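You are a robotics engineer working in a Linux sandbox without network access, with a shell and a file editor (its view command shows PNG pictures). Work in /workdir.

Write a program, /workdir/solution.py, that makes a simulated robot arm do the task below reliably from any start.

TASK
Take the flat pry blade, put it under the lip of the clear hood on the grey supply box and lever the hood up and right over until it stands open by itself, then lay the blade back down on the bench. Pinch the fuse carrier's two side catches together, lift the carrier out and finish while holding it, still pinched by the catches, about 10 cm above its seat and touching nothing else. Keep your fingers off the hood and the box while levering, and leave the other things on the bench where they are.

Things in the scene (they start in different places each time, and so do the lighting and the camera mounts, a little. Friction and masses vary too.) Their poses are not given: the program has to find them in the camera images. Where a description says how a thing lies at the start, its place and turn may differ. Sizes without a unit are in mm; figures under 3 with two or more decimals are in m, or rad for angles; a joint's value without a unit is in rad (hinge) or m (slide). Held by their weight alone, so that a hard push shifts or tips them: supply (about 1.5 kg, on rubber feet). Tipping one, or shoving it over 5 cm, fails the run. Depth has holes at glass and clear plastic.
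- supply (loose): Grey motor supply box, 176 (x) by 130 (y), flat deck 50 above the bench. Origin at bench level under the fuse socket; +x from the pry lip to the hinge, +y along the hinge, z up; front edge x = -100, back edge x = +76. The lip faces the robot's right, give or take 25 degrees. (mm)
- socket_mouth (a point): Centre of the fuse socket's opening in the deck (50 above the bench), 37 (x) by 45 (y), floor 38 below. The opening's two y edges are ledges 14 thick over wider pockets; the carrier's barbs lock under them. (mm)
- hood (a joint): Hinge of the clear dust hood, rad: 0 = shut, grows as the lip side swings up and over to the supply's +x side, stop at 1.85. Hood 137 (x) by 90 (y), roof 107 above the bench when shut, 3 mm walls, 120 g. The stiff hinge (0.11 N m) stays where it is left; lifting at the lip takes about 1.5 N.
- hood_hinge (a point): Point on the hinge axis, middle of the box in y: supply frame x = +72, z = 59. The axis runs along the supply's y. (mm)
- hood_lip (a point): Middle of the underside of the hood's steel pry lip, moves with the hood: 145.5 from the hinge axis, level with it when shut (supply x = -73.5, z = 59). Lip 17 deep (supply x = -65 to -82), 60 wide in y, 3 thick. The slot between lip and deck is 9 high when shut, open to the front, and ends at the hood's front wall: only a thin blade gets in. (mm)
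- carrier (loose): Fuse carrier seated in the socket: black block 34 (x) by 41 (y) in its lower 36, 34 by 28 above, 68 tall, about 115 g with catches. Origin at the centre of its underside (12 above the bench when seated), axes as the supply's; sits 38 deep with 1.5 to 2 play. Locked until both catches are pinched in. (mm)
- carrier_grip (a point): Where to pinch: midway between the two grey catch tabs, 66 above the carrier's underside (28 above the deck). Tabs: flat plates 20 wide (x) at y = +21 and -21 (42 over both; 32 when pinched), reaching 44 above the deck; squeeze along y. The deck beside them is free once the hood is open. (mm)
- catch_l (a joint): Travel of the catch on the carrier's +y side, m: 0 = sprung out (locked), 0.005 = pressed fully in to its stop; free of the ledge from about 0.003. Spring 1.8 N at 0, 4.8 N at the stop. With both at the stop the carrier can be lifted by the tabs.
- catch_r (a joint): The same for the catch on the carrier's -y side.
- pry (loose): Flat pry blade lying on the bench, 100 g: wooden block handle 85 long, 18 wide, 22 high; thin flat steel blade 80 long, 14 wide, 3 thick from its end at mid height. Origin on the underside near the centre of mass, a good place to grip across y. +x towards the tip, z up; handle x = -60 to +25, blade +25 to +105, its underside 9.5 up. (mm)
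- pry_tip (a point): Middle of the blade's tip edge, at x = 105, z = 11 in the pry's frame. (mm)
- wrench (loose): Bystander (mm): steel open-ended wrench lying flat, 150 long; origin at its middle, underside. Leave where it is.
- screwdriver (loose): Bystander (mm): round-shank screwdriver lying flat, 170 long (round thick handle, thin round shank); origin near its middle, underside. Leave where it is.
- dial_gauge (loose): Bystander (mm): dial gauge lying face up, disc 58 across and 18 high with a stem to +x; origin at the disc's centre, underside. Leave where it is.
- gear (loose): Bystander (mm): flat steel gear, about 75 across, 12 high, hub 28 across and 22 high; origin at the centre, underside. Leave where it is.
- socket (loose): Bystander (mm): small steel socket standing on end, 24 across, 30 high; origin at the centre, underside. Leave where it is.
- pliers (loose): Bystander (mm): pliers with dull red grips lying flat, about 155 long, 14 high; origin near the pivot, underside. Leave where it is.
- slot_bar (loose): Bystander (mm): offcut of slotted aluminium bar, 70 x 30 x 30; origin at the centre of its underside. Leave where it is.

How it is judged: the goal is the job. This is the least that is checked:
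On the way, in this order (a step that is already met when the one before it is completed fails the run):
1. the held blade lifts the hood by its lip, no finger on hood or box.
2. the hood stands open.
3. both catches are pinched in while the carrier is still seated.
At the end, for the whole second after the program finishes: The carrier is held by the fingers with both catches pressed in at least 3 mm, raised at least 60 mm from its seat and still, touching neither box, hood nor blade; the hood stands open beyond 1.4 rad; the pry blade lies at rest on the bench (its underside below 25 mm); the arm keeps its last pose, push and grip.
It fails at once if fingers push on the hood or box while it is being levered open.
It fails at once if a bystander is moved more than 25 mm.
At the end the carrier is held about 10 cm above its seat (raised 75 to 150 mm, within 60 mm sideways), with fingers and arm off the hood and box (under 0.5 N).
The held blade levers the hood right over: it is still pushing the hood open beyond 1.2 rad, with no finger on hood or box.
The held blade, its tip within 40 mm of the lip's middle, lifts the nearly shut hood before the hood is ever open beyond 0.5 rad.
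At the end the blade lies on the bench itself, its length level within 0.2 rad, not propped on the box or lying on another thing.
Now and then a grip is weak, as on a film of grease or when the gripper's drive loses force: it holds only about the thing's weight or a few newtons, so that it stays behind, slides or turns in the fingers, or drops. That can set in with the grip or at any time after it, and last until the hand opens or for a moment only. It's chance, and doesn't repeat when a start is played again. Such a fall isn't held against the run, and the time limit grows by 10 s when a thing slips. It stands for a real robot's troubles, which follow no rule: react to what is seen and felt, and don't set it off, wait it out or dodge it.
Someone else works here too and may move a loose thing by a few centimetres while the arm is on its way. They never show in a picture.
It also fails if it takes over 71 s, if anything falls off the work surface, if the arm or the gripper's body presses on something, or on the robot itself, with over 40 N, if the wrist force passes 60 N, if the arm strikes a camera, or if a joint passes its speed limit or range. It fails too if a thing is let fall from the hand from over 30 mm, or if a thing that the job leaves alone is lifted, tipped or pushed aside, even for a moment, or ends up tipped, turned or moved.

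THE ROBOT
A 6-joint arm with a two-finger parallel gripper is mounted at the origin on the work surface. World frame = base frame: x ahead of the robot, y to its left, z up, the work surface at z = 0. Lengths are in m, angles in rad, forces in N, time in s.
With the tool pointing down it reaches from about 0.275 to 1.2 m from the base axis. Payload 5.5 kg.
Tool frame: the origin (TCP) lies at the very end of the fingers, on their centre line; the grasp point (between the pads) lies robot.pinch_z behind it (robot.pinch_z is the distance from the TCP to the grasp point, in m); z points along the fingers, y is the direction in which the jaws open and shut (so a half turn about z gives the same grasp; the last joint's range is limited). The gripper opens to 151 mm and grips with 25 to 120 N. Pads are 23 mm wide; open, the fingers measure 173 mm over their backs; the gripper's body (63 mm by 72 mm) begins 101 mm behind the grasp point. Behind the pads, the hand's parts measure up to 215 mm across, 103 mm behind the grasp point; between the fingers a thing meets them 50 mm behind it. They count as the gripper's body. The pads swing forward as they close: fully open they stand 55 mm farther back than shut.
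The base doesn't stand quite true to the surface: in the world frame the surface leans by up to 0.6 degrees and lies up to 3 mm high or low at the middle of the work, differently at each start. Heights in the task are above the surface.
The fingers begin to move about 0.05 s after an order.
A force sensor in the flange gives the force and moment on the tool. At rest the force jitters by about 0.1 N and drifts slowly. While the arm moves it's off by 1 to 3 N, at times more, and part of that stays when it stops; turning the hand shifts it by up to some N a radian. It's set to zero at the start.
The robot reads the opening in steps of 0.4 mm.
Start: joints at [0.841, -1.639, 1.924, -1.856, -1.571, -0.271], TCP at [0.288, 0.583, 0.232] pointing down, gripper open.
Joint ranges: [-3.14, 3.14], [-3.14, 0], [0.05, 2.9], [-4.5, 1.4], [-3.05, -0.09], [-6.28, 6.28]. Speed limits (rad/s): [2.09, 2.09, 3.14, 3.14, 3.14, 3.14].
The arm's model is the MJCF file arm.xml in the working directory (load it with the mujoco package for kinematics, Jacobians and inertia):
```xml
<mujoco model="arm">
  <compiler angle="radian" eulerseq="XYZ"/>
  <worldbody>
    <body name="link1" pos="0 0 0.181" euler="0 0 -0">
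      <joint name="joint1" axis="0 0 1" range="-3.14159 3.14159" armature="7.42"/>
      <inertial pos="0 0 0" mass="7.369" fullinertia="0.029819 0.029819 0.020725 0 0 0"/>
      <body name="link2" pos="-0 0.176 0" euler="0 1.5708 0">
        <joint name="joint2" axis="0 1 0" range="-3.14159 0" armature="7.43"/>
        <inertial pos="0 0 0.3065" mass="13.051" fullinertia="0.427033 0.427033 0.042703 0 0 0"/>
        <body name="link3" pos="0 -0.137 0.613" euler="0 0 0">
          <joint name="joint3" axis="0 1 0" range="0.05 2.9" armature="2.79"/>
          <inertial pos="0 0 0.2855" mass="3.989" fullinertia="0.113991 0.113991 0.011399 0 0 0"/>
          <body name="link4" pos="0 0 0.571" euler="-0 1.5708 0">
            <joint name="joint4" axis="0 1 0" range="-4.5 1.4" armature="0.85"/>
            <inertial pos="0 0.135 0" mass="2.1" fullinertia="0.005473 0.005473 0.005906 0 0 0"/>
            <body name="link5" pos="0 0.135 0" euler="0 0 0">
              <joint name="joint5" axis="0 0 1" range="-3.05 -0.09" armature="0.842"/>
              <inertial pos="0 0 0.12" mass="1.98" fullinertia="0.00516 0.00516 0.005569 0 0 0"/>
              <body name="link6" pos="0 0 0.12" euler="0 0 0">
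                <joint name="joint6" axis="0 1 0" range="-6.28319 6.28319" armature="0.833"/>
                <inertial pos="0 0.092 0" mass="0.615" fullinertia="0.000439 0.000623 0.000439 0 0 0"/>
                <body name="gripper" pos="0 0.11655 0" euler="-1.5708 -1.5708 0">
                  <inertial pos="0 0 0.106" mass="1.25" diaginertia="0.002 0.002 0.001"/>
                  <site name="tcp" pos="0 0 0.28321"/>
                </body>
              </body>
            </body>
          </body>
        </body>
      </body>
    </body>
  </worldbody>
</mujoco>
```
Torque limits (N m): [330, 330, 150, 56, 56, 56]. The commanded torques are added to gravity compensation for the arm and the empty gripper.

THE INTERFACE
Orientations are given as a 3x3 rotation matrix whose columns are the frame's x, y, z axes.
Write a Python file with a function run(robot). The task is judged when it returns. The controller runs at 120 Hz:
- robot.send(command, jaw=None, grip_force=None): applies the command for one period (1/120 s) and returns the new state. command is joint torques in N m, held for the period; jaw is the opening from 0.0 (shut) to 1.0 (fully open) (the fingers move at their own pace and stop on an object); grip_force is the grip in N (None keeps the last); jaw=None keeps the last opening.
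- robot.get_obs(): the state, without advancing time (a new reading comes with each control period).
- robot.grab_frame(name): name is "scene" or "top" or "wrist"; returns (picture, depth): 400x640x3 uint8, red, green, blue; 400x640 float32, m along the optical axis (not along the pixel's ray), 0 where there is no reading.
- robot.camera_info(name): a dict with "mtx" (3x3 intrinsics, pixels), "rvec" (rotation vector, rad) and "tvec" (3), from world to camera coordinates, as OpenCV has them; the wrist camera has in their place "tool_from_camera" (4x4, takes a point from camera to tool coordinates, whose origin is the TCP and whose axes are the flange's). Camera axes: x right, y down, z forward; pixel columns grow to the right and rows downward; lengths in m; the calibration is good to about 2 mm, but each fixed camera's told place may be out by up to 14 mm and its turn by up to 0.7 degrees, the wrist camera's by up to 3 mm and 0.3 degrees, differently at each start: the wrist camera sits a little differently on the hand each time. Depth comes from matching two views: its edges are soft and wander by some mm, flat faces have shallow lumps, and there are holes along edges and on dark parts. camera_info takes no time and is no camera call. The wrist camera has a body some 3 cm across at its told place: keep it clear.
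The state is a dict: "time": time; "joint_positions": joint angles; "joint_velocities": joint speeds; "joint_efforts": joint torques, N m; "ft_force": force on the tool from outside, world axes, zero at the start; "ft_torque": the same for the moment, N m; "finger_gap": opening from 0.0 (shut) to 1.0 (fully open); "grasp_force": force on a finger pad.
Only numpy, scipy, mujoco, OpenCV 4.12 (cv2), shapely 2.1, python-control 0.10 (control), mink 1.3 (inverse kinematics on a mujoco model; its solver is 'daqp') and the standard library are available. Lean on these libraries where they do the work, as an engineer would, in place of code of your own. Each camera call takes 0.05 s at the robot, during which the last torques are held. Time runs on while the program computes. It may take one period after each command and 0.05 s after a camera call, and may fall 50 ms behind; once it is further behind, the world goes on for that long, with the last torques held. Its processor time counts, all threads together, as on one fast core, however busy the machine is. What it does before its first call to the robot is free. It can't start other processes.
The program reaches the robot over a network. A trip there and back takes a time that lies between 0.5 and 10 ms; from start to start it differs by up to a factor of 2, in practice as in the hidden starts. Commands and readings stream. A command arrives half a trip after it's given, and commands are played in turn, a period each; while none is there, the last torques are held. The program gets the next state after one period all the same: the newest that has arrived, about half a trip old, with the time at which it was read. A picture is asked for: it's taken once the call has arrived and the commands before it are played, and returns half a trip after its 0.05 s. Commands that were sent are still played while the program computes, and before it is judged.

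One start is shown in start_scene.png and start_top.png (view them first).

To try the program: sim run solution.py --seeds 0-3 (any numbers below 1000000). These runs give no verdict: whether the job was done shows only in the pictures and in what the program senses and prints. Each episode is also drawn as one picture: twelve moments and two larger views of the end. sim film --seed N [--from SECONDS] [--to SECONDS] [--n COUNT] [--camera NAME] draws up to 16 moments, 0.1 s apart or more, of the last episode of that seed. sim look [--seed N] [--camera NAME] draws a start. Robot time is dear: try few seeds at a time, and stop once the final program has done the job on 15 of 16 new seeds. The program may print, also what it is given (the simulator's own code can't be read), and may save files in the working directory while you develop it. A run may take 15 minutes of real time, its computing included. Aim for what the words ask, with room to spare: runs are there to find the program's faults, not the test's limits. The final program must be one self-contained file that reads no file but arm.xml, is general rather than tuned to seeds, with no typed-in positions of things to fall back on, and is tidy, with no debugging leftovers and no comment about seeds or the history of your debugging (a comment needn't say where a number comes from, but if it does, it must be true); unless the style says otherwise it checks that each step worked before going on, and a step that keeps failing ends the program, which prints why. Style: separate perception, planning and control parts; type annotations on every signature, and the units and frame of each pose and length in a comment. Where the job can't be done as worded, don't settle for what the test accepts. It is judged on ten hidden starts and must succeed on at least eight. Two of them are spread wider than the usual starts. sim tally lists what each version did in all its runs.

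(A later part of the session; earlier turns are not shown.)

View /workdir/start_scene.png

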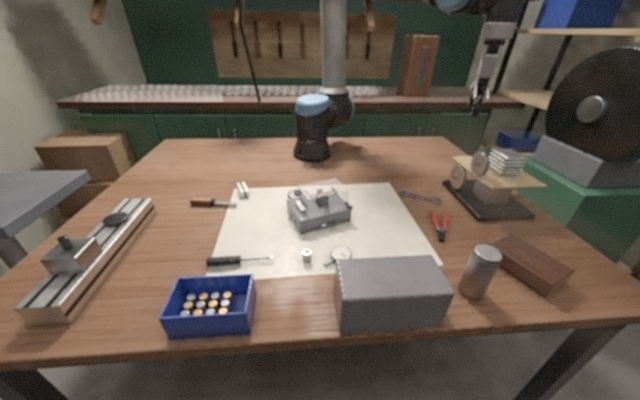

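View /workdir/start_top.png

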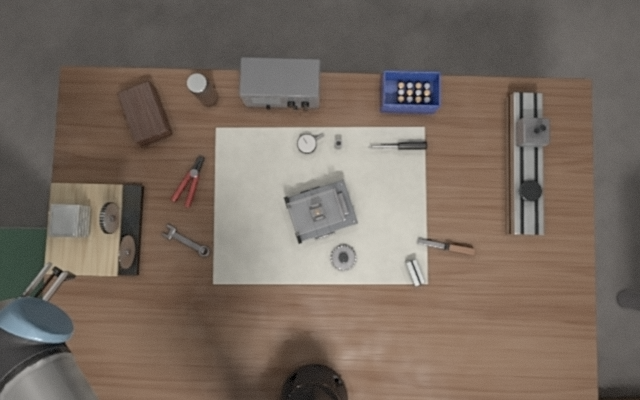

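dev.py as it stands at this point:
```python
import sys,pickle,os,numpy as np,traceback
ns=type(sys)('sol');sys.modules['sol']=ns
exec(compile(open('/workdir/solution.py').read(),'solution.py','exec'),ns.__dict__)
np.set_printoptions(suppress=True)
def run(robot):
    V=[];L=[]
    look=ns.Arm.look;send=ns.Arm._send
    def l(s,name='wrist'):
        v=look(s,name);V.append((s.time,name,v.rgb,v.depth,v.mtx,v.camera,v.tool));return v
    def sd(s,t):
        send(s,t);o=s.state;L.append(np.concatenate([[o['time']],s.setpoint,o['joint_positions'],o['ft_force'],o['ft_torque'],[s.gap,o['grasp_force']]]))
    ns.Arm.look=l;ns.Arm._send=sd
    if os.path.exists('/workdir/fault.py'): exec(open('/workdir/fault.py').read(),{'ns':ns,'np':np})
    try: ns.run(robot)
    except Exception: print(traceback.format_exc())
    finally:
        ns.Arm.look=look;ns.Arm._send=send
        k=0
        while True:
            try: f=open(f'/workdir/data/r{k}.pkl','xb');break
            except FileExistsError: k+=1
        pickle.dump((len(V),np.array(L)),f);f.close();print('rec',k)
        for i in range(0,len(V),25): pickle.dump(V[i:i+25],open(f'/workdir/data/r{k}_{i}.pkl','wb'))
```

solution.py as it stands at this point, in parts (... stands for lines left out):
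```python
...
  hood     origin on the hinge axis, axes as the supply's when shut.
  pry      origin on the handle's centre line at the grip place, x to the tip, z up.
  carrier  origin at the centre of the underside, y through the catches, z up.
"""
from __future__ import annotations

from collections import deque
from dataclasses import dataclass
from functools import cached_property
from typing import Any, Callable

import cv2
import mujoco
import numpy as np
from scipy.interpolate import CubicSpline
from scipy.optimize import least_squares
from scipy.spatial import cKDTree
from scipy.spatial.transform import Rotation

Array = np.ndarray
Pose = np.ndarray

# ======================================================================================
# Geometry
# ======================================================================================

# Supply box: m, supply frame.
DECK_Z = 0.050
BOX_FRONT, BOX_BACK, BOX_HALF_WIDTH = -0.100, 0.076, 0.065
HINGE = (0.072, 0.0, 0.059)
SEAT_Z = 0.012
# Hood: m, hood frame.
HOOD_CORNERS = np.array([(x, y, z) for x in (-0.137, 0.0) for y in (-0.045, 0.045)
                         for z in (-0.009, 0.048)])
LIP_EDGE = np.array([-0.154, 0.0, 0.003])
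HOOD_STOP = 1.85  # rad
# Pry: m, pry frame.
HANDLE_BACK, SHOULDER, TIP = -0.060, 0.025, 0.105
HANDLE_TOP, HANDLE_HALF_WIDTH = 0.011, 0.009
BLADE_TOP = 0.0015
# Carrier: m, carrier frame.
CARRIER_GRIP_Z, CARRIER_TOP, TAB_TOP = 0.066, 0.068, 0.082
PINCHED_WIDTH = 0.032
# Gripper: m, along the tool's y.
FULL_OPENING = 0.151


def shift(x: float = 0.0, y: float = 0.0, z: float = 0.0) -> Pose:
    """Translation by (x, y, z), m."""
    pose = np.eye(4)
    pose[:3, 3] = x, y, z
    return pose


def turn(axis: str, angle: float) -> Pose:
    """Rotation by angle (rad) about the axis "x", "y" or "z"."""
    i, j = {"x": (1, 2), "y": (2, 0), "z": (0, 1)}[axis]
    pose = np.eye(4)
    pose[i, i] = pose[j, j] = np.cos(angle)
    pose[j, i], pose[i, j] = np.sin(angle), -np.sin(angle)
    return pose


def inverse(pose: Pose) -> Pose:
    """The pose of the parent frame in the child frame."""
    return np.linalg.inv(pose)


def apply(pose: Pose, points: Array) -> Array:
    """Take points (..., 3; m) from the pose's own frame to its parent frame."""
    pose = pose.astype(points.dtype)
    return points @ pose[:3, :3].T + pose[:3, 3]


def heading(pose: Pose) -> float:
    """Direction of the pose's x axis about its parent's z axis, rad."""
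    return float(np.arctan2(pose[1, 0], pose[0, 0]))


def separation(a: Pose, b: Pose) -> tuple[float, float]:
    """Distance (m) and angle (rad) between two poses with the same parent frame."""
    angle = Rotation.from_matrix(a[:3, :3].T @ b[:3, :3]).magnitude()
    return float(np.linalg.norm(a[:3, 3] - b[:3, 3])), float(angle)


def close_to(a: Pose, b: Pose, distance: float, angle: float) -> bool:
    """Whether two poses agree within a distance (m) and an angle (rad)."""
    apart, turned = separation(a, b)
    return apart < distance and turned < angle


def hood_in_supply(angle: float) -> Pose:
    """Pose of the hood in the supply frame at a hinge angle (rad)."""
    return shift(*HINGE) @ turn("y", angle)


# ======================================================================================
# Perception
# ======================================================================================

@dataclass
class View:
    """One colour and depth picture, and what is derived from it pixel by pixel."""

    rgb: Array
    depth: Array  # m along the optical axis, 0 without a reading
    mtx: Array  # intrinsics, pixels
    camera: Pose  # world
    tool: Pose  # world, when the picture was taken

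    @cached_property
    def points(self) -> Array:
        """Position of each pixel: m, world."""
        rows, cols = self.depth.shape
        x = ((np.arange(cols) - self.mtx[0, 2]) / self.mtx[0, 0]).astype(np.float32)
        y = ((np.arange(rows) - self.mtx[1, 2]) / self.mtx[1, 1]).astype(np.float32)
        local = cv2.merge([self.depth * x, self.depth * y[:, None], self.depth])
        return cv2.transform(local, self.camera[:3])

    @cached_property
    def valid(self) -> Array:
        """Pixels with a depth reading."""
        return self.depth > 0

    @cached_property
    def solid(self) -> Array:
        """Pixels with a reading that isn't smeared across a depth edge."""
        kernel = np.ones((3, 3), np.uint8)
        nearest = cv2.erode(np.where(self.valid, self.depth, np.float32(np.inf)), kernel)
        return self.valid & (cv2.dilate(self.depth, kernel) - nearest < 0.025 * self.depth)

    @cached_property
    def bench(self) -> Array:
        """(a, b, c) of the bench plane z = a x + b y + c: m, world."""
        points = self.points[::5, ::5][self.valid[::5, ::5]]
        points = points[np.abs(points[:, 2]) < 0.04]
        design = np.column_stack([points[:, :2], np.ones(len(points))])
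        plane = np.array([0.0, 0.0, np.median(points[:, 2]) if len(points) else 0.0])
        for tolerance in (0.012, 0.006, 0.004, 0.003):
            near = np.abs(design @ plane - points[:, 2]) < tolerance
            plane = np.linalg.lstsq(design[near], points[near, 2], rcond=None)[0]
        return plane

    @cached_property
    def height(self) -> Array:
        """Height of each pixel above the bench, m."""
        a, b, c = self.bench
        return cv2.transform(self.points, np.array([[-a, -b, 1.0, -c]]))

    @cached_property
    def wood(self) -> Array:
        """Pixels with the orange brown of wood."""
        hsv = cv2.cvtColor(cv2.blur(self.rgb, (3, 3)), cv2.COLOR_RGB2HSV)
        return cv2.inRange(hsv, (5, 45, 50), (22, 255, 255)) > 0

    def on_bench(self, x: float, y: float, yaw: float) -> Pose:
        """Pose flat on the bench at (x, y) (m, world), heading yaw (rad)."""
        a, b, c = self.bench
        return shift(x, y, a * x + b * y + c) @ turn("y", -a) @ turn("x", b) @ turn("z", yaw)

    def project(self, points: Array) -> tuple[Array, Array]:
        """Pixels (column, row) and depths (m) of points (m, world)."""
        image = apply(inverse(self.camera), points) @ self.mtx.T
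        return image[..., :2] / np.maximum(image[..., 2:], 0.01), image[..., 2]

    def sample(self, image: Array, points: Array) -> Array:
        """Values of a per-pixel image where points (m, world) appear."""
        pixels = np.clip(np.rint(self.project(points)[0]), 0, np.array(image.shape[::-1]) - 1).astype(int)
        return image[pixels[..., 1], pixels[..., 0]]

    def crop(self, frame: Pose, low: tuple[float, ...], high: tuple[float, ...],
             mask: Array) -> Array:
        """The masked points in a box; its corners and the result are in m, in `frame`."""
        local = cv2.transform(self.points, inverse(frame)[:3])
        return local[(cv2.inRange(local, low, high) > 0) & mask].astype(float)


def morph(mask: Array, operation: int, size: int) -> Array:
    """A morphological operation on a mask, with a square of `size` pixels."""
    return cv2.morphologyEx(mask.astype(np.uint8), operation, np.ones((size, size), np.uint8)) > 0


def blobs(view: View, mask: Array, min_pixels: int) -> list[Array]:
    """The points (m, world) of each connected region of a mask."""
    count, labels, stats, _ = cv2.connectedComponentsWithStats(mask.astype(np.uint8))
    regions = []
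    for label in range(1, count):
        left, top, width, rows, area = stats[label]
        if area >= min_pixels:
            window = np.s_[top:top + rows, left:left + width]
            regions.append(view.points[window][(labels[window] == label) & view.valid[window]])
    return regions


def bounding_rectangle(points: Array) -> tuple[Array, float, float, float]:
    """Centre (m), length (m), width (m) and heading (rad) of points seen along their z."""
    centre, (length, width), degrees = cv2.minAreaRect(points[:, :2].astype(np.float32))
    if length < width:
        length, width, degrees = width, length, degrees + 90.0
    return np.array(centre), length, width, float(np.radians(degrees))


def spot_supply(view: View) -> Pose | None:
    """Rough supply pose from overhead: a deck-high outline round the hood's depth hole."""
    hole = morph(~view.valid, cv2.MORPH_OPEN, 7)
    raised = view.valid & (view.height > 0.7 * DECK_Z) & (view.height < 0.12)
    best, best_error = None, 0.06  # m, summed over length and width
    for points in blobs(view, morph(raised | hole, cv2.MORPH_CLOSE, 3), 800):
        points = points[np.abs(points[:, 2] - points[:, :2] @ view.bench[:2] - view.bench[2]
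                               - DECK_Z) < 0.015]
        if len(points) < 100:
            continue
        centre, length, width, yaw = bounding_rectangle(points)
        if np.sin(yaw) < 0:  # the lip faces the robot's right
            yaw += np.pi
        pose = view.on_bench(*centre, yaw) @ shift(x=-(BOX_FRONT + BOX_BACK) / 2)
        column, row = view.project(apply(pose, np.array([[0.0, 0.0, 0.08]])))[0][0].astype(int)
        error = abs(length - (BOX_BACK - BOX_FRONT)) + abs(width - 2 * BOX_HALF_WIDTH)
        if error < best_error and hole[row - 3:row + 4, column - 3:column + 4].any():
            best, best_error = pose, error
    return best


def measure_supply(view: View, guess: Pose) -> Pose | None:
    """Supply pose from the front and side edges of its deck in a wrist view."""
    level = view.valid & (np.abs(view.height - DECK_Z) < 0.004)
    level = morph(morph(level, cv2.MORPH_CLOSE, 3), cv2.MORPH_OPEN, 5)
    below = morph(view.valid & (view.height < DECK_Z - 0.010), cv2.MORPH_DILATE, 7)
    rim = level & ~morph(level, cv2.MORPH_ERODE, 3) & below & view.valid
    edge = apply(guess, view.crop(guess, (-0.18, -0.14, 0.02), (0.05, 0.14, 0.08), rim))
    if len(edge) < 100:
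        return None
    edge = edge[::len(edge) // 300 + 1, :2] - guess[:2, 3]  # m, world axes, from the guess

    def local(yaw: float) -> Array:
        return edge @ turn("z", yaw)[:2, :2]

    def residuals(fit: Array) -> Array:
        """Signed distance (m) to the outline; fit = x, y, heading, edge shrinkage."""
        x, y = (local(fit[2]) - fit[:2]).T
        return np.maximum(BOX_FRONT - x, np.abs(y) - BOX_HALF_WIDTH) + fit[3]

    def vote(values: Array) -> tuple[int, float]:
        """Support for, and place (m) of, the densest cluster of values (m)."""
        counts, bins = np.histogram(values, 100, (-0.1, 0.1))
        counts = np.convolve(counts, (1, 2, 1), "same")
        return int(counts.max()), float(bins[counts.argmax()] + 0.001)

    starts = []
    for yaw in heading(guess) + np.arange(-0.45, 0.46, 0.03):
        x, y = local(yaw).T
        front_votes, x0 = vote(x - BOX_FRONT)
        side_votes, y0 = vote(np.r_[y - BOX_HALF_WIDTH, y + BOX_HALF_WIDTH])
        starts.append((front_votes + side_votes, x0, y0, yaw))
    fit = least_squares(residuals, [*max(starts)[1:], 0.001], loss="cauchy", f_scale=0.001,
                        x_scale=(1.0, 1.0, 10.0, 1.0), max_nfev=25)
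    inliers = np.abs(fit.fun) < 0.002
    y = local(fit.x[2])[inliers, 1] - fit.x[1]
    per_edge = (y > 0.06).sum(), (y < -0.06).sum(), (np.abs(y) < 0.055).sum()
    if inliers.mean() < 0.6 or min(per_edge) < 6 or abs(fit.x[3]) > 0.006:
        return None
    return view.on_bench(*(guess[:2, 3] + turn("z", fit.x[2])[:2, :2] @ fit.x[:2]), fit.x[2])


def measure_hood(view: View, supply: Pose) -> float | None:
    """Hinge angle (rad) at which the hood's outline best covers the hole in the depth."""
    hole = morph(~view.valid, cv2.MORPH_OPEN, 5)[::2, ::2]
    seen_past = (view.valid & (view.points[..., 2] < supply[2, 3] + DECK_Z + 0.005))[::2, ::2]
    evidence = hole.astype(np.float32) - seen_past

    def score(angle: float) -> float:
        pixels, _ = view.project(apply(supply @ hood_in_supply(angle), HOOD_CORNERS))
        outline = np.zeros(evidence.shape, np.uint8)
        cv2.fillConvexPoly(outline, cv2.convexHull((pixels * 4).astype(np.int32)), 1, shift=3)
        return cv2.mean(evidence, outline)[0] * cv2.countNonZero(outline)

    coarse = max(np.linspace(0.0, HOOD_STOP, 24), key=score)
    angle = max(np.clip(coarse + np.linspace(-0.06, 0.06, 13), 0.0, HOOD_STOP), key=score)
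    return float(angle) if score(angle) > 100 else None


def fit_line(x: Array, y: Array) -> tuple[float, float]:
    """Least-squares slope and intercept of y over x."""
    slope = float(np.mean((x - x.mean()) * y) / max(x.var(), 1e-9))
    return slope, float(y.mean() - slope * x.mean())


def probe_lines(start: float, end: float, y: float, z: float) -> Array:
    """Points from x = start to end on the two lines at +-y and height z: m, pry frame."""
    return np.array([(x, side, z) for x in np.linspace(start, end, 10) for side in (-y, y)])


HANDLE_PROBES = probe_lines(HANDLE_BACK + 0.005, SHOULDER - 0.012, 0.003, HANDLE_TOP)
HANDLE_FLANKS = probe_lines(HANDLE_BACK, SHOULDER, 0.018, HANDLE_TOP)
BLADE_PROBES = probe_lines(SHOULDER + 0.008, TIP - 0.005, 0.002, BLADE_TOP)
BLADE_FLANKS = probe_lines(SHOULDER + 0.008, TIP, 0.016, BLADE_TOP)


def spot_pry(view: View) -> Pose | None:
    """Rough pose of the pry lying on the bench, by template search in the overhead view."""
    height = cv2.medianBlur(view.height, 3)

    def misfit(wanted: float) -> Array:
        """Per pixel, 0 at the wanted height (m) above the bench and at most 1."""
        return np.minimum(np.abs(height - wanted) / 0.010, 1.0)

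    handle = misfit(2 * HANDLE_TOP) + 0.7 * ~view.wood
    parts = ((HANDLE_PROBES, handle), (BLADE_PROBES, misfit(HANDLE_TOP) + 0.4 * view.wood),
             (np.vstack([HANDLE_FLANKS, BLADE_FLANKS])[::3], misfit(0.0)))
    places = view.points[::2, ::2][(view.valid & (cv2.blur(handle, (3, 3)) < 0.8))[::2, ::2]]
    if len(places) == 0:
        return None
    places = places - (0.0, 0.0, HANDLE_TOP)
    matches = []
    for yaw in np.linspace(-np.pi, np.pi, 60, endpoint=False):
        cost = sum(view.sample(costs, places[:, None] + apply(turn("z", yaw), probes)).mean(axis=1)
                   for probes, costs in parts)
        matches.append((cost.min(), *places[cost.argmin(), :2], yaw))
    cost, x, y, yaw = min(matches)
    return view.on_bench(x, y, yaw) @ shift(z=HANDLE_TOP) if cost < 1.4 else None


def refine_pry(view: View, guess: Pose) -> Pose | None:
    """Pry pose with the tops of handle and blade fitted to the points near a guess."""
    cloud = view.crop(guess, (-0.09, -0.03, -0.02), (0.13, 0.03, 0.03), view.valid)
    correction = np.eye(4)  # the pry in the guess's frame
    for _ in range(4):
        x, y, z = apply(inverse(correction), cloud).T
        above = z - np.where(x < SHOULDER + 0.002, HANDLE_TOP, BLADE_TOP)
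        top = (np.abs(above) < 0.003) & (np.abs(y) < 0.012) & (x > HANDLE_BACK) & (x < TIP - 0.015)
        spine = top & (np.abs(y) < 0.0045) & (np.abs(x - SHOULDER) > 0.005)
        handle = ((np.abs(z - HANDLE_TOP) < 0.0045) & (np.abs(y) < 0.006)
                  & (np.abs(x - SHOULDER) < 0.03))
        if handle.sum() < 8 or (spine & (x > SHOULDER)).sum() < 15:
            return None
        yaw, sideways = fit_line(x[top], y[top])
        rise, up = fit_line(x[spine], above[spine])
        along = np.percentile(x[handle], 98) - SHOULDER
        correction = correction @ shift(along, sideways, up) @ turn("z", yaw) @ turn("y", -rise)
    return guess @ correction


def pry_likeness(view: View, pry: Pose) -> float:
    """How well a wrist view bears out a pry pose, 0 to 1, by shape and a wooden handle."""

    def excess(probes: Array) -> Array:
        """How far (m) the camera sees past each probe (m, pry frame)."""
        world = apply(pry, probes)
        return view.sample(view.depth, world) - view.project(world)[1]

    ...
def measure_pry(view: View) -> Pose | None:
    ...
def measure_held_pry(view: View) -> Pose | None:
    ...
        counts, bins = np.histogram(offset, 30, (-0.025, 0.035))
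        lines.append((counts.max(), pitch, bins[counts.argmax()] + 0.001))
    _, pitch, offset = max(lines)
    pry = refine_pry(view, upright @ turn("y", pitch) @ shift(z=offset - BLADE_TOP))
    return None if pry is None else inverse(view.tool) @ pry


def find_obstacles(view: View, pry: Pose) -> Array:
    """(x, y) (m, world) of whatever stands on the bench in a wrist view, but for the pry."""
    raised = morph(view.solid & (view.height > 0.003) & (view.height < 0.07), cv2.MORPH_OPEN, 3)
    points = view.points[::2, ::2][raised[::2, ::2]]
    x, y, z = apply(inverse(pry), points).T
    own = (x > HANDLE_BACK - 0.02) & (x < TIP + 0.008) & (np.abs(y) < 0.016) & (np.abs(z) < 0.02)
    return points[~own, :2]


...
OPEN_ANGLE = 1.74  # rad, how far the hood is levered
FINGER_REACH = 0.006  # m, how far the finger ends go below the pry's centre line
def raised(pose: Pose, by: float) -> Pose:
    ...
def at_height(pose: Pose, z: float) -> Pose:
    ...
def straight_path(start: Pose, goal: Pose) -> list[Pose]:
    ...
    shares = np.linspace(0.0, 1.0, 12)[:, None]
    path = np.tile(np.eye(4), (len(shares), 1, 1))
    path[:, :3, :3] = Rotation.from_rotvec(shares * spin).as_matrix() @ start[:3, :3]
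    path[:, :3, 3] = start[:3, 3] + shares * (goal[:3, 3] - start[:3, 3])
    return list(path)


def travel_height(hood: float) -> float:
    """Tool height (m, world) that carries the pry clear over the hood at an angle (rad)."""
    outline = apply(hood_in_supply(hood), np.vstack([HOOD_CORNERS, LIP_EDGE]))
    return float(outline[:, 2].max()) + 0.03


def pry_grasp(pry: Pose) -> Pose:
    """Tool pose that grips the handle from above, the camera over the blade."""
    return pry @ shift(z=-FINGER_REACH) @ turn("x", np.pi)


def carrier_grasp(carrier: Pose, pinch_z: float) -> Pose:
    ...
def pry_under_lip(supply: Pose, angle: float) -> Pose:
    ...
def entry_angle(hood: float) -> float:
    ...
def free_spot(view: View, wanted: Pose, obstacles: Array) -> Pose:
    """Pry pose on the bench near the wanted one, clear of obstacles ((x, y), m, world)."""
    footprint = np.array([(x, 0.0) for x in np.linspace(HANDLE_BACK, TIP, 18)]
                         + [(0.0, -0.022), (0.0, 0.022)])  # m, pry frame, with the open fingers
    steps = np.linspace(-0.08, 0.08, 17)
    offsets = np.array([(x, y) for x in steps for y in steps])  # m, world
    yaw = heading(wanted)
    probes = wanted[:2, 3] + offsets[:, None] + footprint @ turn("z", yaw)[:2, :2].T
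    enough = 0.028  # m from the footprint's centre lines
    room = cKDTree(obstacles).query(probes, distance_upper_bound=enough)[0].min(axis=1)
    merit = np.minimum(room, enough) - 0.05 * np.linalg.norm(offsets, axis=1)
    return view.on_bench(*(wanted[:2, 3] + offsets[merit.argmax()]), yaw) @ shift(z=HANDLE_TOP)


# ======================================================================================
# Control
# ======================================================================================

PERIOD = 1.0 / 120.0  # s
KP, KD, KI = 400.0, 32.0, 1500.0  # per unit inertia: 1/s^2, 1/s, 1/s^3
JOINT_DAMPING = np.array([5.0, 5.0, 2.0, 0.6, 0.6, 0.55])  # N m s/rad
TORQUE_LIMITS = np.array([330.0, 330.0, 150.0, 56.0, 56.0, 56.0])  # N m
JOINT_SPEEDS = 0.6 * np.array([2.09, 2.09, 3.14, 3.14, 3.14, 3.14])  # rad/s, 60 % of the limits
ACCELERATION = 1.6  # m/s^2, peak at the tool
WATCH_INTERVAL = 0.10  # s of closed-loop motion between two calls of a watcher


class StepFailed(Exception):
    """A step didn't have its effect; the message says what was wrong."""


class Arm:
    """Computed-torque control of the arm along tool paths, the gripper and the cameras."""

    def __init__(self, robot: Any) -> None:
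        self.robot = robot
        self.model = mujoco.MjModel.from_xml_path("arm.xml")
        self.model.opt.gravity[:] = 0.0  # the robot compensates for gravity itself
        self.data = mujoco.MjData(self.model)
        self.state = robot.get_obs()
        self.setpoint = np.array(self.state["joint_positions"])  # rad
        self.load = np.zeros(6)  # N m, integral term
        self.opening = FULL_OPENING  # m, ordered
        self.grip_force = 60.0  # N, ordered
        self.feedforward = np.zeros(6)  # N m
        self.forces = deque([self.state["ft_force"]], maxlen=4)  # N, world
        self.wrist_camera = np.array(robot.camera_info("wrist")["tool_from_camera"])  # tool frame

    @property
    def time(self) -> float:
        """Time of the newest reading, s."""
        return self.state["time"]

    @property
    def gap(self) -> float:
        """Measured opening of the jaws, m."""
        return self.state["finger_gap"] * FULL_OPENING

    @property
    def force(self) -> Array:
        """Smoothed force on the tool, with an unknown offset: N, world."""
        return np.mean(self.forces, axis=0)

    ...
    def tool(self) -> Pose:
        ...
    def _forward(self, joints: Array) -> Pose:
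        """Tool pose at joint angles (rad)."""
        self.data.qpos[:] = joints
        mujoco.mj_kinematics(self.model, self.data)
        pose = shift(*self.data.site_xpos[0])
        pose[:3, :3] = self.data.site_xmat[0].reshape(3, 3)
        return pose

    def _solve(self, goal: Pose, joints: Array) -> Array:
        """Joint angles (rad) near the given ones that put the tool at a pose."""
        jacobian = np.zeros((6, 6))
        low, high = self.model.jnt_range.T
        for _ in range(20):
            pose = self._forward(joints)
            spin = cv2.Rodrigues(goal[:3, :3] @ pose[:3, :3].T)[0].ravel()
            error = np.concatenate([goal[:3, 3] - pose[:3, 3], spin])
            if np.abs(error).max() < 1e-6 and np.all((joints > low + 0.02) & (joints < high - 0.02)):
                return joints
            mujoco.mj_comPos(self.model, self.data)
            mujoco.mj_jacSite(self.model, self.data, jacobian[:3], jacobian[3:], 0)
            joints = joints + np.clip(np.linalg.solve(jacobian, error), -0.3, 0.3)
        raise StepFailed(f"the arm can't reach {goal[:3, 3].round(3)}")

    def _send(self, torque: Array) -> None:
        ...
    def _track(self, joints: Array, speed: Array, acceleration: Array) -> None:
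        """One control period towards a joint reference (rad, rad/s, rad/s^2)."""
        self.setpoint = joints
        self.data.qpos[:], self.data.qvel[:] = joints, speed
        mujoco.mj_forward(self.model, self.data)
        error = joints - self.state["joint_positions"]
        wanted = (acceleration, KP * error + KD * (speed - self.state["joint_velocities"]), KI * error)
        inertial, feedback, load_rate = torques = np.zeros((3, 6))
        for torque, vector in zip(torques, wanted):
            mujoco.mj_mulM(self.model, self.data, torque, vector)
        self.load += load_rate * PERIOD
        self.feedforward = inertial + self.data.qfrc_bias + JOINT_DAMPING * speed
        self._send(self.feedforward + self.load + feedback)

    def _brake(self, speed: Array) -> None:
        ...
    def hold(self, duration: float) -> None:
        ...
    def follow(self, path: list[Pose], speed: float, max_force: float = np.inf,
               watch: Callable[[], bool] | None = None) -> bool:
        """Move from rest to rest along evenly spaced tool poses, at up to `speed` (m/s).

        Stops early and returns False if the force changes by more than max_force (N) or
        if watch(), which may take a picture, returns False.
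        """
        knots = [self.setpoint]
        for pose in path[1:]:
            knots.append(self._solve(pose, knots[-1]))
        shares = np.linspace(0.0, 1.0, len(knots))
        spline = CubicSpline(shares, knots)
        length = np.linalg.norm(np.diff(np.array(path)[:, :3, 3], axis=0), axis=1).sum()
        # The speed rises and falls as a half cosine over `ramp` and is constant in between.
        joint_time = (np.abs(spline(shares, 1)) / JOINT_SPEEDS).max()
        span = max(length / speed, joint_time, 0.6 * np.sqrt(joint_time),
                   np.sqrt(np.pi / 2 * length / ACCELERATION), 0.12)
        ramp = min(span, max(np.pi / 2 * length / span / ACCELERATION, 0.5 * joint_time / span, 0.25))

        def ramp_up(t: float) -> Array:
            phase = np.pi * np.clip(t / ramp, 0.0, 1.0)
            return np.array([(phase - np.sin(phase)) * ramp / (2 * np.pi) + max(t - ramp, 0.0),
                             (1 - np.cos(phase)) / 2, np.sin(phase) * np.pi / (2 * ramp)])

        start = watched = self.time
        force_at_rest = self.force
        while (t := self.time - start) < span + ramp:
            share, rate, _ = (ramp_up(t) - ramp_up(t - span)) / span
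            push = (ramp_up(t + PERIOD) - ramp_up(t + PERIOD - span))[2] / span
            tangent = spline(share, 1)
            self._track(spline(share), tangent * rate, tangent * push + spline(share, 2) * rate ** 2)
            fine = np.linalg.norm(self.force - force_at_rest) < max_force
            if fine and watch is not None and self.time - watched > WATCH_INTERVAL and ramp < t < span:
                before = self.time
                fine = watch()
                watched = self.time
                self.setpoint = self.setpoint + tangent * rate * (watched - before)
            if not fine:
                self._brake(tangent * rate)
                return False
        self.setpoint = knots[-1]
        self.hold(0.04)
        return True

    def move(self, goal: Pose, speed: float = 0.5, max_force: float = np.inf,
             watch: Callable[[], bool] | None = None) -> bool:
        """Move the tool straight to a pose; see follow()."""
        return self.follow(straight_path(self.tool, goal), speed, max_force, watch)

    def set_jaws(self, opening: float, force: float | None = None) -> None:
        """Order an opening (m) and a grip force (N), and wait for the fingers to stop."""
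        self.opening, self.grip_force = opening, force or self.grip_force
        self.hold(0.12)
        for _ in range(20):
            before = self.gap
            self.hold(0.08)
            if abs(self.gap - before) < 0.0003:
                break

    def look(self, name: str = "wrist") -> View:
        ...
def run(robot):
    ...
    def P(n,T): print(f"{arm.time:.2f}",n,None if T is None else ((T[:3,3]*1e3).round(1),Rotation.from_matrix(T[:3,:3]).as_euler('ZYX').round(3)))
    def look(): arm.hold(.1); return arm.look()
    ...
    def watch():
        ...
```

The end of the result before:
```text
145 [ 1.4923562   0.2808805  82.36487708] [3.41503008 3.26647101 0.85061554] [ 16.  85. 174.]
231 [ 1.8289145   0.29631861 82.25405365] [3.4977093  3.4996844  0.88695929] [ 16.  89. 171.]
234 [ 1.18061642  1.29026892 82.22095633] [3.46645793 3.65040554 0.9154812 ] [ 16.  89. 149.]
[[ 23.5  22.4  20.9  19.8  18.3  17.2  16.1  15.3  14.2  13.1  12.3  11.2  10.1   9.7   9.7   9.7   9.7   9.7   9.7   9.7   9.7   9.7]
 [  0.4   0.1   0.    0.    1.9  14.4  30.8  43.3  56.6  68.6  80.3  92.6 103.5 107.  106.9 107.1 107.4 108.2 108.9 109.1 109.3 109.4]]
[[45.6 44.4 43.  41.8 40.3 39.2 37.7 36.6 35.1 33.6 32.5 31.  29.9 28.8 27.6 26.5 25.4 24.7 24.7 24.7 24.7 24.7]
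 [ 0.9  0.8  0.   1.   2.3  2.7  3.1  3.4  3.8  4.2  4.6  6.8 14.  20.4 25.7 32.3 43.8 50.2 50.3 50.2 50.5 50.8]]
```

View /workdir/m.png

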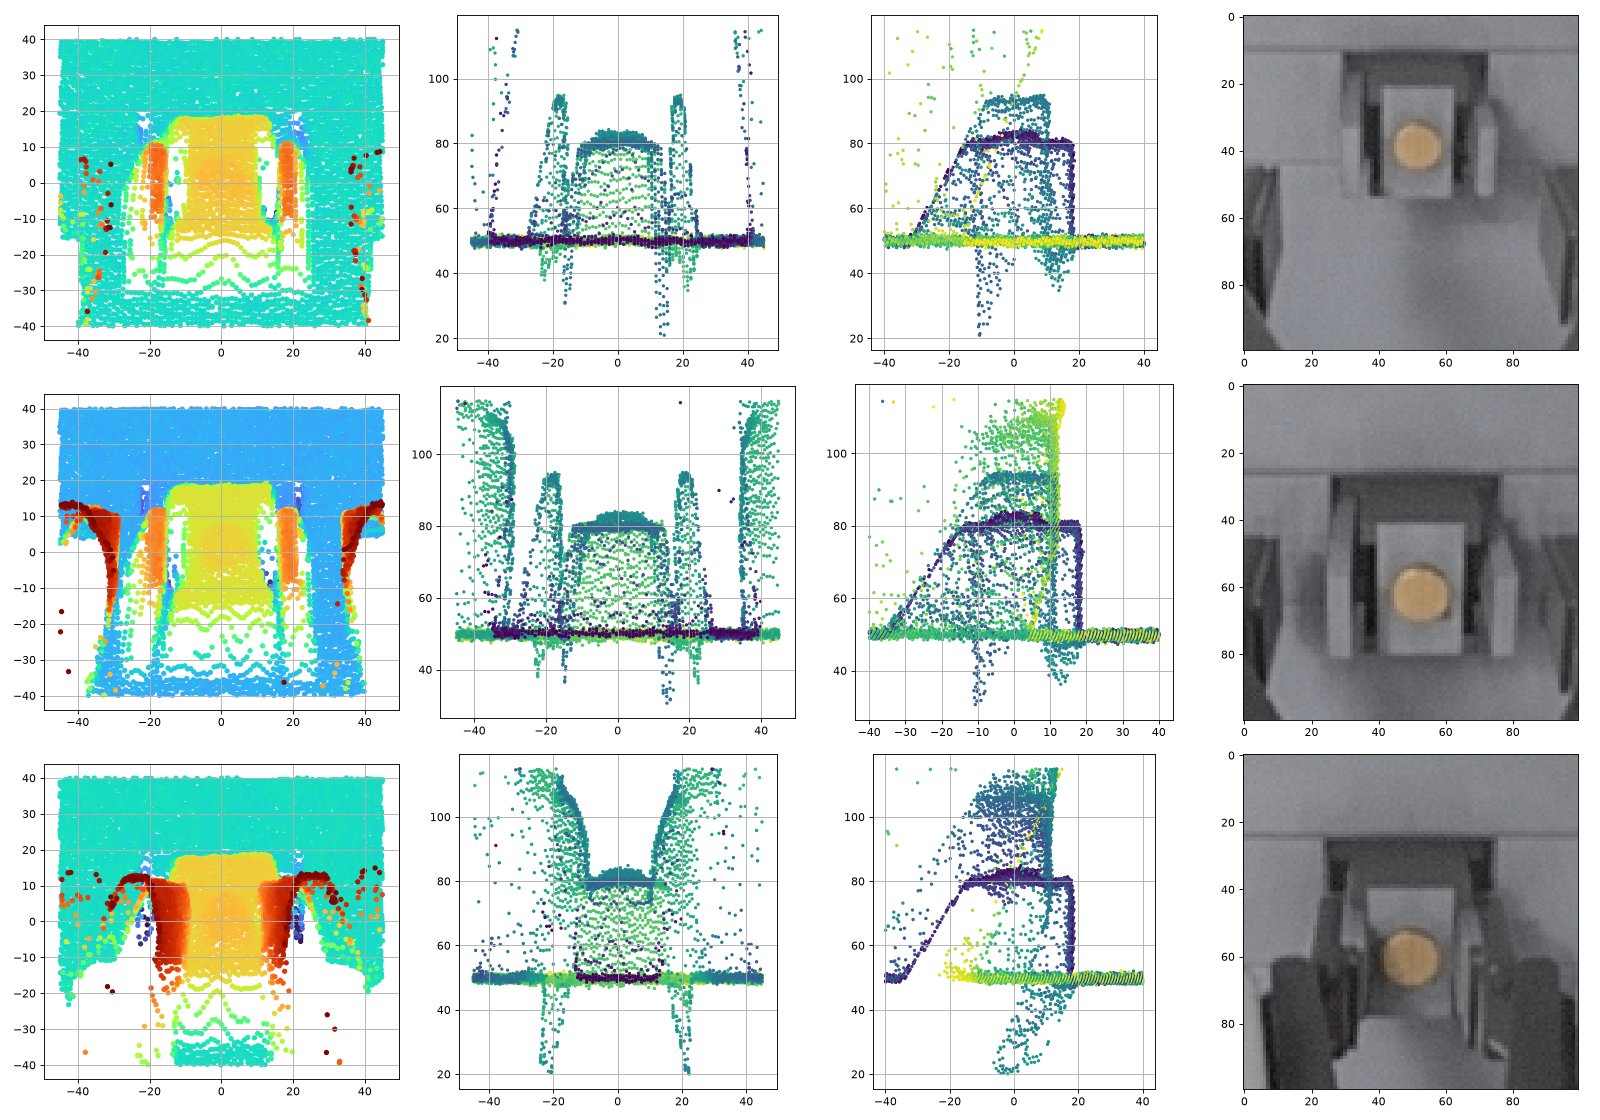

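```bash
cd /workdir; cat > ed.py <<'E'
def sub(*pairs):
    s=open('/workdir/solution.py').read()
    for a,b in pairs:
        if isinstance(a,tuple):
            i=s.index(a[0]);j=len(s) if a[1] is None else s.index(a[1],i);s=s[:i]+b+s[j:]
        else:
            assert s.count(a)==1,(s.count(a),a);s=s.replace(a,b)
    open('/workdir/solution.py','w').write(s)
E
python - <<'E'
from ed import sub
sub(
('def find_obstacles(','''def measure_cap(view: View, frame: Pose, low: tuple[float, ...],
                high: tuple[float, ...]) -> Array | None:
    """Centre of the carrier's brass cap within a box; corners and result in m, in `frame`."""
    points = view.crop(frame, low, high, view.solid & view.wood)
    if len(points) < 30:
        return None
    points = points[np.linalg.norm(points - np.median(points, axis=0), axis=1) < 0.010]
    return points.mean(axis=0) if len(points) >= 30 else None


def measure_held_cap(view: View) -> Array | None:
    """Centre of the cap of a carrier between the fingers: m, tool frame."""
    return measure_cap(view, view.tool, (-0.03, -0.012, -0.045), (0.03, 0.012, 0.02))


def measure_carrier(view: View, supply: Pose) -> Pose | None:
    """Pose of the carrier in the open box."""
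    cap = measure_cap(view, supply, (-0.04, -0.04, DECK_Z + 0.01), (0.04, 0.04, 0.135))
    return None if cap is None else supply @ shift(*cap) @ shift(z=-CAP_Z)


def find_obstacles('''),
('CARRIER_GRIP_Z, CARRIER_TOP, TAB_TOP = 0.066, 0.068, 0.082','CARRIER_GRIP_Z, CAP_Z = 0.066, 0.070'),
(('def travel_height','def pry_grasp'),'''def travel_height(supply: Pose, hood: float, start: Pose, goal: Pose) -> float:
    """Height (m, world) clear of the hood for the fingers and a pry, between two tool poses."""
    ends = np.array([(HANDLE_BACK, 0.0, 0.0), (TIP, 0.0, 0.0)])  # m, tool frame
    reach = max(apply(inverse(supply) @ tool, ends)[:, 0].max() for tool in (start, goal))
    outline = apply(hood_in_supply(hood), np.vstack([HOOD_CORNERS, LIP_EDGE]))  # m, supply frame
    passes_hood = reach > outline[:, 0].min() - 0.015
    return supply[2, 3] + (outline[:, 2].max() if passes_hood else ROOF_Z) + 0.03


'''),
('DECK_Z = 0.050\n','DECK_Z, ROOF_Z = 0.050, 0.107\n'),
('''        self.feedforward = np.zeros(6)  # N m
''','''        self.feedforward = np.zeros(6)  # N m
        self.soft_axes = np.zeros(3)  # 1 for each world axis along which the tool gives way
'''),
('''        jacobian = np.zeros((6, 6))
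        low, high''','''        low, high'''),
('''            mujoco.mj_comPos(self.model, self.data)
            mujoco.mj_jacSite(self.model, self.data, jacobian[:3], jacobian[3:], 0)
            joints = joints + np.clip(np.linalg.solve(jacobian, error), -0.3, 0.3)''','''            joints = joints + np.clip(np.linalg.solve(self._jacobian(), error), -0.3, 0.3)'''),
('    def _solve(','''    def _jacobian(self) -> Array:
        """Tool Jacobian (m and rad per rad, world) at the joint angles last put in the model."""
        jacobian = np.zeros((6, 6))
        mujoco.mj_comPos(self.model, self.data)
        mujoco.mj_jacSite(self.model, self.data, jacobian[:3], jacobian[3:], 0)
        return jacobian

    def _solve('''),
(('        wanted = (acceleration','        inertial, feedback'),'''        lag = speed - self.state["joint_velocities"]
        correction, learning = KP * error + KD * lag, KI * error
        if self.soft_axes.any():
            jacobian = self._jacobian()
            relief = jacobian[:3] @ ((KP - SOFT_KP) * error + (KD - SOFT_KD) * lag)
            correction -= np.linalg.solve(jacobian, np.r_[self.soft_axes * relief, np.zeros(3)])
            learning = np.zeros(6)
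        wanted = (acceleration, correction, learning)
'''),
('JOINT_DAMPING = ','SOFT_KP, SOFT_KD = 80.0, 16.0  # the same, along the axes where the tool gives way\nJOINT_DAMPING = '),
('    def hold(','''    @contextmanager
    def giving_way(self, axes: str) -> Iterator[None]:
        """Make the tool soft along some of the world axes "xyz"; it then stays where it got to."""
        self.soft_axes = np.array([axis in axes for axis in "xyz"], float)
        try:
            yield
        finally:
            self.soft_axes = np.zeros(3)
            rest = self.tool
            rest[:3, 3] = self._forward(self.state["joint_positions"])[:3, 3]
            self.setpoint = self._solve(rest, self.setpoint)

    def hold('''),
('from dataclasses','from contextlib import contextmanager\nfrom dataclasses'),('Any, Callable','Any, Callable, Iterator'),
(('            fine = np.linalg.norm(self.force','        self.setpoint = knots[-1]'),'''            if np.linalg.norm(self.force - force_at_rest) > max_force:
                self.setpoint = spline(max(share - 0.04 * rate, 0.0))  # back to before the touch
                self.hold(0.2)
                return False
            if watch is not None and self.time - watched > WATCH_INTERVAL and ramp < t < span - 0.06:
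                fine = watch()
                watched = self.time
                if not fine:
                    self.setpoint = spline(share + rate * (watched - start - t))
                    self._brake(tangent * rate)
                    return False
'''),
(('    def set_jaws','    def look'),'''    def set_jaws(self, opening: float) -> None:
        """Order an opening (m) and wait for the fingers to stop."""
        self.opening = opening
        self.hold(0.1)
        for _ in range(30):
            before = self.gap
            self.hold(0.05)
            if abs(self.gap - before) < 0.0003:
                break

    def grip(self, width: float, force: float) -> None:
        """Close gently on a thing of a width (m) with a force (N), centring the hand on it."""
        self.grip_force = force
        with self.giving_way("xyz"):
            for self.opening in np.linspace(width + 0.018, width - 0.010, 60):
                self.hold(PERIOD)
            self.set_jaws(0.0)
            self.hold(0.1)

'''),
('''    @property
    def force(''','''    @property
    def grip_is_firm(self) -> bool:
        """Whether the pads press with a fair share of the ordered force."""
        return self.state["grasp_force"] > 0.5 * self.grip_force

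    @property
    def force('''),
(('# TASK',None),'''# ======================================================================================
# Task
# ======================================================================================

PRY_OPENING, CARRIER_OPENING = 0.044, 0.060  # m between the jaws on the way in
PRY_GRIP, CARRIER_GRIP = 100.0, 50.0  # N
HOVER = 0.05  # m above a grasp, where the last correction is made
STANDOFF = 0.037  # m from the tip's place under the lip back to in front of the box
LIFT = 0.10  # m, carrier above its seat
STANDS_OPEN = 1.62  # rad, least hinge angle that leaves the carrier in the camera's sight
ATTEMPTS = 4


class Job:
    """The steps of the task, and what is known of the scene between them."""

    def __init__(self, arm: Arm) -> None:
        self.arm = arm
        self.park = arm.tool  # world; out of the overhead camera's way
        self.supply = np.eye(4)  # world, set by survey()
        self.pry = np.eye(4)  # world, where last seen; set by survey()
        self.pry_home = np.eye(4)  # world, where to lay it; set by survey()
        self.held: Pose | None = None  # the pry in the tool frame while it is held
        self.slipped = False  # whether the pry has moved in the present grip
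        self.hood = 0.0  # rad
        self.obstacles = np.empty((0, 2))  # m, world; things round pry_home

    def attempt(self, name: str, step: Callable[[], None]) -> None:
        """Do a step, starting it over when it fails, and give up if it keeps failing."""
        for _ in range(ATTEMPTS):
            try:
                step()
            except StepFailed as failure:
                print(f"{self.arm.time:5.1f} s  {name}: {failure}")
            else:
                print(f"{self.arm.time:5.1f} s  {name}: done")
                return
        raise StepFailed(f"'{name}' failed {ATTEMPTS} times")

    # ---- Looking and getting about ----

    def look(self) -> View:
        """A wrist view with the arm at rest."""
        self.arm.hold(0.08)
        return self.arm.look()

    def survey(self) -> None:
        """Find the box and the pry roughly, from overhead."""
        view = self.arm.look("top")
        supply, pry = spot_supply(view), spot_pry(view)
        self.arm.hold(0.08)
        if supply is None or pry is None:
            raise StepFailed(f"no {'supply box' if supply is None else 'pry'} seen from overhead")
        self.supply, self.pry, self.pry_home = supply, pry, pry

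    def travel(self, goal: Pose) -> None:
        """Take the tool to a pose that is clear of the scene, over the box if need be."""
        arm = self.arm
        height = travel_height(self.supply, self.hood, arm.tool, goal)
        if self.held is not None:
            ends = apply(arm.tool @ self.held, np.array([(HANDLE_BACK, 0.0, 0.0), (TIP, 0.0, 0.0)]))
            height += max(arm.tool[2, 3] - ends[:, 2].min(), 0.0)
        if arm.tool[2, 3] < height - 0.01:
            arm.move(at_height(arm.tool, height))
        if goal[2, 3] < height - 0.01:
            arm.move(at_height(goal, height))
        arm.move(goal)

    def locate_supply(self) -> View:
        """Measure box and hood from here, or from higher up if the box isn't in full view."""
        for _ in range(3):
            view = self.look()
            supply = measure_supply(view, self.supply)
            hood = None if supply is None else measure_hood(view, supply)
            if hood is not None:
                self.supply, self.hood = supply, hood
                return view
            self.arm.move(raised(self.arm.tool, 0.06))
        raise StepFailed("the wrist camera doesn't find the supply box")

    def supply_in_place(self) -> bool:
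        """Watcher: False if the box is seen to have moved."""
        seen = measure_supply(self.arm.look(), self.supply)
        return seen is None or close_to(seen, self.supply, 0.008, 0.08)

    # ---- The pry ----

    def locate_pry(self) -> View:
        """Measure the loose pry: near where it was, then from higher up, then from overhead."""
        for height, from_overhead in ((0.17, False), (0.30, False), (0.17, True)):
            if from_overhead:
                self.travel(self.park)
                self.survey()
            above = pry_grasp(shift(*self.pry[:2, 3]) @ turn("z", heading(self.pry)))
            clear = travel_height(self.supply, self.hood, above, above)
            self.travel(at_height(above, max(height, clear)))
            view = self.look()
            if (pry := measure_pry(view)) is not None:
                self.pry = pry
                return view
        raise StepFailed("the wrist camera doesn't find the pry")

    def pry_in_place(self) -> bool:
        """Watcher: whether the pry still lies where it was measured."""
        seen = refine_pry(self.arm.look(), self.pry)
        return seen is not None and close_to(seen, self.pry, 0.005, 0.08)

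    def take_pry(self) -> None:
        """Grip the pry by its handle and lift it."""
        arm = self.arm
        arm.opening = PRY_OPENING
        view = self.locate_pry()
        if close_to(self.pry, self.pry_home, 0.08, 0.6):
            self.pry_home = view.on_bench(*self.pry[:2, 3], heading(self.pry)) @ shift(z=HANDLE_TOP)
            self.obstacles = find_obstacles(view, self.pry)
        for _ in range(ATTEMPTS):
            arm.move(raised(pry_grasp(self.pry), HOVER))
            expected, seen = self.pry, measure_pry(self.look())
            self.pry = expected if seen is None else seen
            if not close_to(self.pry, expected, 0.006, 0.08):
                continue
            if seen is None and not self.pry_in_place():
                raise StepFailed("the pry is no longer under the hand")
            if arm.move(pry_grasp(self.pry), 0.07, 8.0, self.pry_in_place) and self.pry_in_place():
                break
        else:
            raise StepFailed("the fingers don't get round the handle")
        arm.grip(2 * HANDLE_HALF_WIDTH, PRY_GRIP)
        self.held, self.slipped = inverse(arm.tool) @ self.pry, False
        if (seen := measure_held_pry(arm.look())) is not None:
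            # The jaws centre the handle, so any sideways offset is the camera mount's.
            correction = shift(y=-seen[1, 3])
            arm.wrist_camera, self.held = correction @ arm.wrist_camera, correction @ seen
        arm.move(raised(arm.tool, 0.015))
        if not self.check_grip(self.look()):
            self.set_pry_down(self.pry if self.held is None else raised(self.pry, -0.015))
            raise StepFailed("the pry didn't come up firmly with the hand")

    def check_grip(self, view: View) -> bool:
        """Measure the held pry anew; return whether this grip has held it firmly so far."""
        seen = measure_held_pry(view)
        if seen is None and self.arm.gap < 0.004:
            self.held = None
        if seen is None or not self.arm.grip_is_firm or not close_to(seen, self.held, 0.003, 0.03):
            self.slipped = True
        if seen is not None:
            self.pry = view.tool @ seen
            if self.slipped:
                self.held = seen
        return not self.slipped

    def require_grip(self, view: View) -> None:
        """Fail the step if the pry has slipped."""
        if not self.check_grip(view):
            raise StepFailed("the pry slipped in the fingers")

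    def set_pry_down(self, spot: Pose) -> None:
        """Lower the pry from just above a resting pose, let go and rise."""
        arm = self.arm
        with arm.giving_way("xyz"):
            if self.held is not None:
                arm.move(raised(spot @ inverse(self.held), -0.001), 0.03, 8.0)
            arm.set_jaws(PRY_OPENING)
        self.held, self.pry = None, spot
        arm.move(raised(arm.tool, 0.14))

    def return_pry(self) -> None:
        """Carry the held pry to a free place near where it lay, and let go of it there."""
        arm = self.arm
        self.travel(raised(self.pry_home @ inverse(self.held), 0.13))
        view = self.look()
        self.check_grip(view)
        spot = free_spot(view, self.pry_home, np.vstack([self.obstacles, find_obstacles(view, self.pry)]))
        for height in (0.05, 0.008):  # m above the bench
            if self.held is None:
                return
            arm.move(raised(spot @ inverse(self.held), height), 0.25)
            self.check_grip(self.look())
        self.set_pry_down(spot)

    def lay_pry_down(self) -> None:
        """Leave the pry on the bench and check that it lies flat."""
        if self.held is not None:
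            self.return_pry()
        view = self.look()
        if (pry := measure_pry(view)) is None:
            view, pry = self.locate_pry(), self.pry
        lying = inverse(view.on_bench(*pry[:2, 3], 0.0)) @ pry
        if lying[2, 3] > HANDLE_TOP + 0.003 or abs(lying[2, 0]) > 0.06:
            self.take_pry()
            raise StepFailed("the pry didn't lie flat on the bench")

    # ---- The hood ----

    def enter_lip(self) -> float:
        """Slide the blade's tip in under the lip; return its place on the tip's arc (rad)."""
        arm = self.arm

        def entry(back: float) -> Pose:
            """Tool pose with the tip a length (m) short of its place under the lip."""
            return pry_under_lip(self.supply, entry_angle(self.hood)) @ shift(x=-back) @ inverse(self.held)

        for _ in range(ATTEMPTS):
            self.travel(raised(entry(STANDOFF - 0.015), 0.09))
            expected = self.supply
            self.require_grip(self.locate_supply())
            if not close_to(self.supply, expected, 0.015, 0.1):
                continue
            if not arm.move(entry(STANDOFF), 0.12, 8.0, self.supply_in_place):
                continue
            view = self.look()
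            self.require_grip(view)
            seen = measure_supply(view, self.supply)
            if seen is not None and close_to(seen, self.supply, 0.005, 0.05):
                self.supply = seen
                break
        else:
            raise StepFailed("the blade doesn't get lined up with the slot")
        arm.move(entry(STANDOFF - 0.005), 0.04, 5.0)
        if not arm.move(entry(0.0), 0.03, 5.0, self.supply_in_place):
            raise StepFailed("the blade didn't slide in under the lip")
        return entry_angle(self.hood)

    def hood_follows(self) -> bool:
        """Watcher: whether the grip is firm and the hood keeps up with the blade's tip."""
        view = self.arm.look()
        firm = self.check_grip(view)
        x, _, z = apply(inverse(self.supply) @ self.pry, np.array([TIP, 0.0, BLADE_TOP])) - HINGE
        if (hood := measure_hood(view, self.supply)) is not None:
            self.hood = hood
        return firm and self.hood > np.arctan2(z, -x) - 0.2

    def open_hood(self) -> None:
        """Lever the hood over with the pry, from whatever angle it stands at."""
        arm = self.arm
        if self.held is not None and self.slipped:
            self.return_pry()
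        if self.held is None:
            self.take_pry()
        try:
            arc = np.linspace(self.enter_lip(), OPEN_ANGLE, 20)
            arm.follow([pry_under_lip(self.supply, angle) @ inverse(self.held) for angle in arc],
                       0.06, 10.0, self.hood_follows)
        finally:
            arm.move(shift(*(-0.06 * self.supply[:3, 0])) @ arm.tool, 0.2)
        view = self.locate_supply()
        if self.held is not None:
            self.check_grip(view)
        if self.hood < STANDS_OPEN:
            cause = "the pry slipped" if self.slipped else "levering stopped"
            raise StepFailed(f"{cause} with the hood at {self.hood:.2f} rad")

    # ---- The carrier ----

    def locate_carrier(self) -> Pose:
        """Measure box and carrier from above; return the tool pose that pinches the tabs."""
        view = self.locate_supply()
        if (carrier := measure_carrier(view, self.supply)) is None:
            raise StepFailed("the wrist camera doesn't find the carrier")
        return carrier_grasp(carrier, self.arm.robot.pinch_z)

    def straddle_carrier(self) -> None:
        """Bring the open fingers down on both sides of the catches."""
        arm = self.arm
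        arm.opening = CARRIER_OPENING
        for _ in range(ATTEMPTS):
            self.travel(raised(carrier_grasp(self.supply @ shift(z=SEAT_Z), arm.robot.pinch_z), 0.11))
            expected = self.locate_carrier()
            arm.move(expected @ shift(z=-HOVER), 0.3)
            grasp = self.locate_carrier()
            if close_to(grasp, expected, 0.005, 0.1) and arm.move(grasp, 0.07, 8.0, self.supply_in_place):
                cap = measure_held_cap(self.look())
                if cap is not None and np.hypot(cap[0], cap[1]) < 0.004:
                    return
        raise StepFailed("the fingers don't get round the catches")

    def lift_carrier(self) -> None:
        """Pinch the catches and lift the carrier out; put it back if it slips."""
        arm = self.arm
        self.straddle_carrier()
        arm.grip(PINCHED_WIDTH, CARRIER_GRIP)
        grasp = arm.tool
        gripped = cap = measure_held_cap(self.look())  # m, tool frame

        def pinched() -> bool:
            """Whether both catches are at their stops and the carrier hasn't moved in the hand."""
            nonlocal cap
            cap = measure_held_cap(arm.look())
            return (arm.grip_is_firm and 0.6 * PINCHED_WIDTH < arm.gap < PINCHED_WIDTH
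                    and cap is not None and np.linalg.norm(cap - gripped) < 0.003)

        if gripped is not None and pinched():
            unseated = apply(inverse(self.supply) @ grasp, gripped)[2] - CAP_Z - SEAT_Z  # m
            with arm.giving_way("xy"):
                lifted = arm.move(raised(grasp, LIFT - unseated), 0.06, 12.0, pinched)
            for _ in range(4):
                arm.hold(WATCH_INTERVAL)
                if not (lifted and pinched()):
                    break
            else:
                return
        with arm.giving_way("xyz"):
            if gripped is not None and cap is not None:
                arm.move(grasp @ shift(*(gripped - cap)), 0.1, 10.0)
            arm.set_jaws(CARRIER_OPENING)
        raise StepFailed("the carrier stuck or slipped in the fingers")


def run(robot: Any) -> None:
    """Do the task, or print why it had to be given up."""
    cv2.setNumThreads(1)
    job = Job(Arm(robot))
    try:
        job.attempt("survey the bench", job.survey)
        job.attempt("open the hood", job.open_hood)
        job.attempt("lay the pry down", job.lay_pry_down)
        job.attempt("lift the carrier", job.lift_carrier)
    except StepFailed as failure:
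        print(f"Giving up: {failure}")
    job.arm.hold(0.1)
'''))
E
sim run dev.py --seeds 1-3
```

```text
seed 1: ran (36.25 s, 0.16 s of it while the program computed)
  peaks (forces smoothed over 0.04 s; joint_speed as a share of its limit): {'wrist_N': 25.05, 'joint_speed': 0.6}
  printed:
      0.2 s  survey the bench: done
     16.5 s  open the hood: done
     21.1 s  lay the pry down: done
     27.5 s  lift the carrier: the carrier stuck or slipped in the fingers
     34.8 s  lift the carrier: done
    rec 2
seed 2: ran (42.38 s, 0.16 s of it while the program computed)
  peaks (forces smoothed over 0.04 s; joint_speed as a share of its limit): {'wrist_N': 9.37, 'joint_speed': 0.6}; upsets: ['pry was moved 19 mm at 2.6 s']
  printed:
      0.2 s  survey the bench: done
      9.2 s  open the hood: the pry slipped in the fingers
     27.6 s  open the hood: done
     32.5 s  lay the pry down: done
     40.9 s  lift the carrier: done
    rec 3
seed 3: ran (29.81 s, 0.26 s of it while the program computed)
  peaks (forces smoothed over 0.04 s; joint_speed as a share of its limit): {'wrist_N': 13.12, 'joint_speed': 0.58}; upsets: ['pry was moved 25 mm at 1.9 s']
  printed:
      0.2 s  survey the bench: done
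     15.8 s  open the hood: done
     20.3 s  lay the pry down: done
     28.2 s  lift the carrier: done
    rec 1
seed 1 drawn, picture: /workdir/pics/film_12_1.png
seed 2 drawn, picture: /workdir/pics/film_12_2.png
seed 3 drawn, picture: /workdir/pics/film_12_3.png
3 run
```

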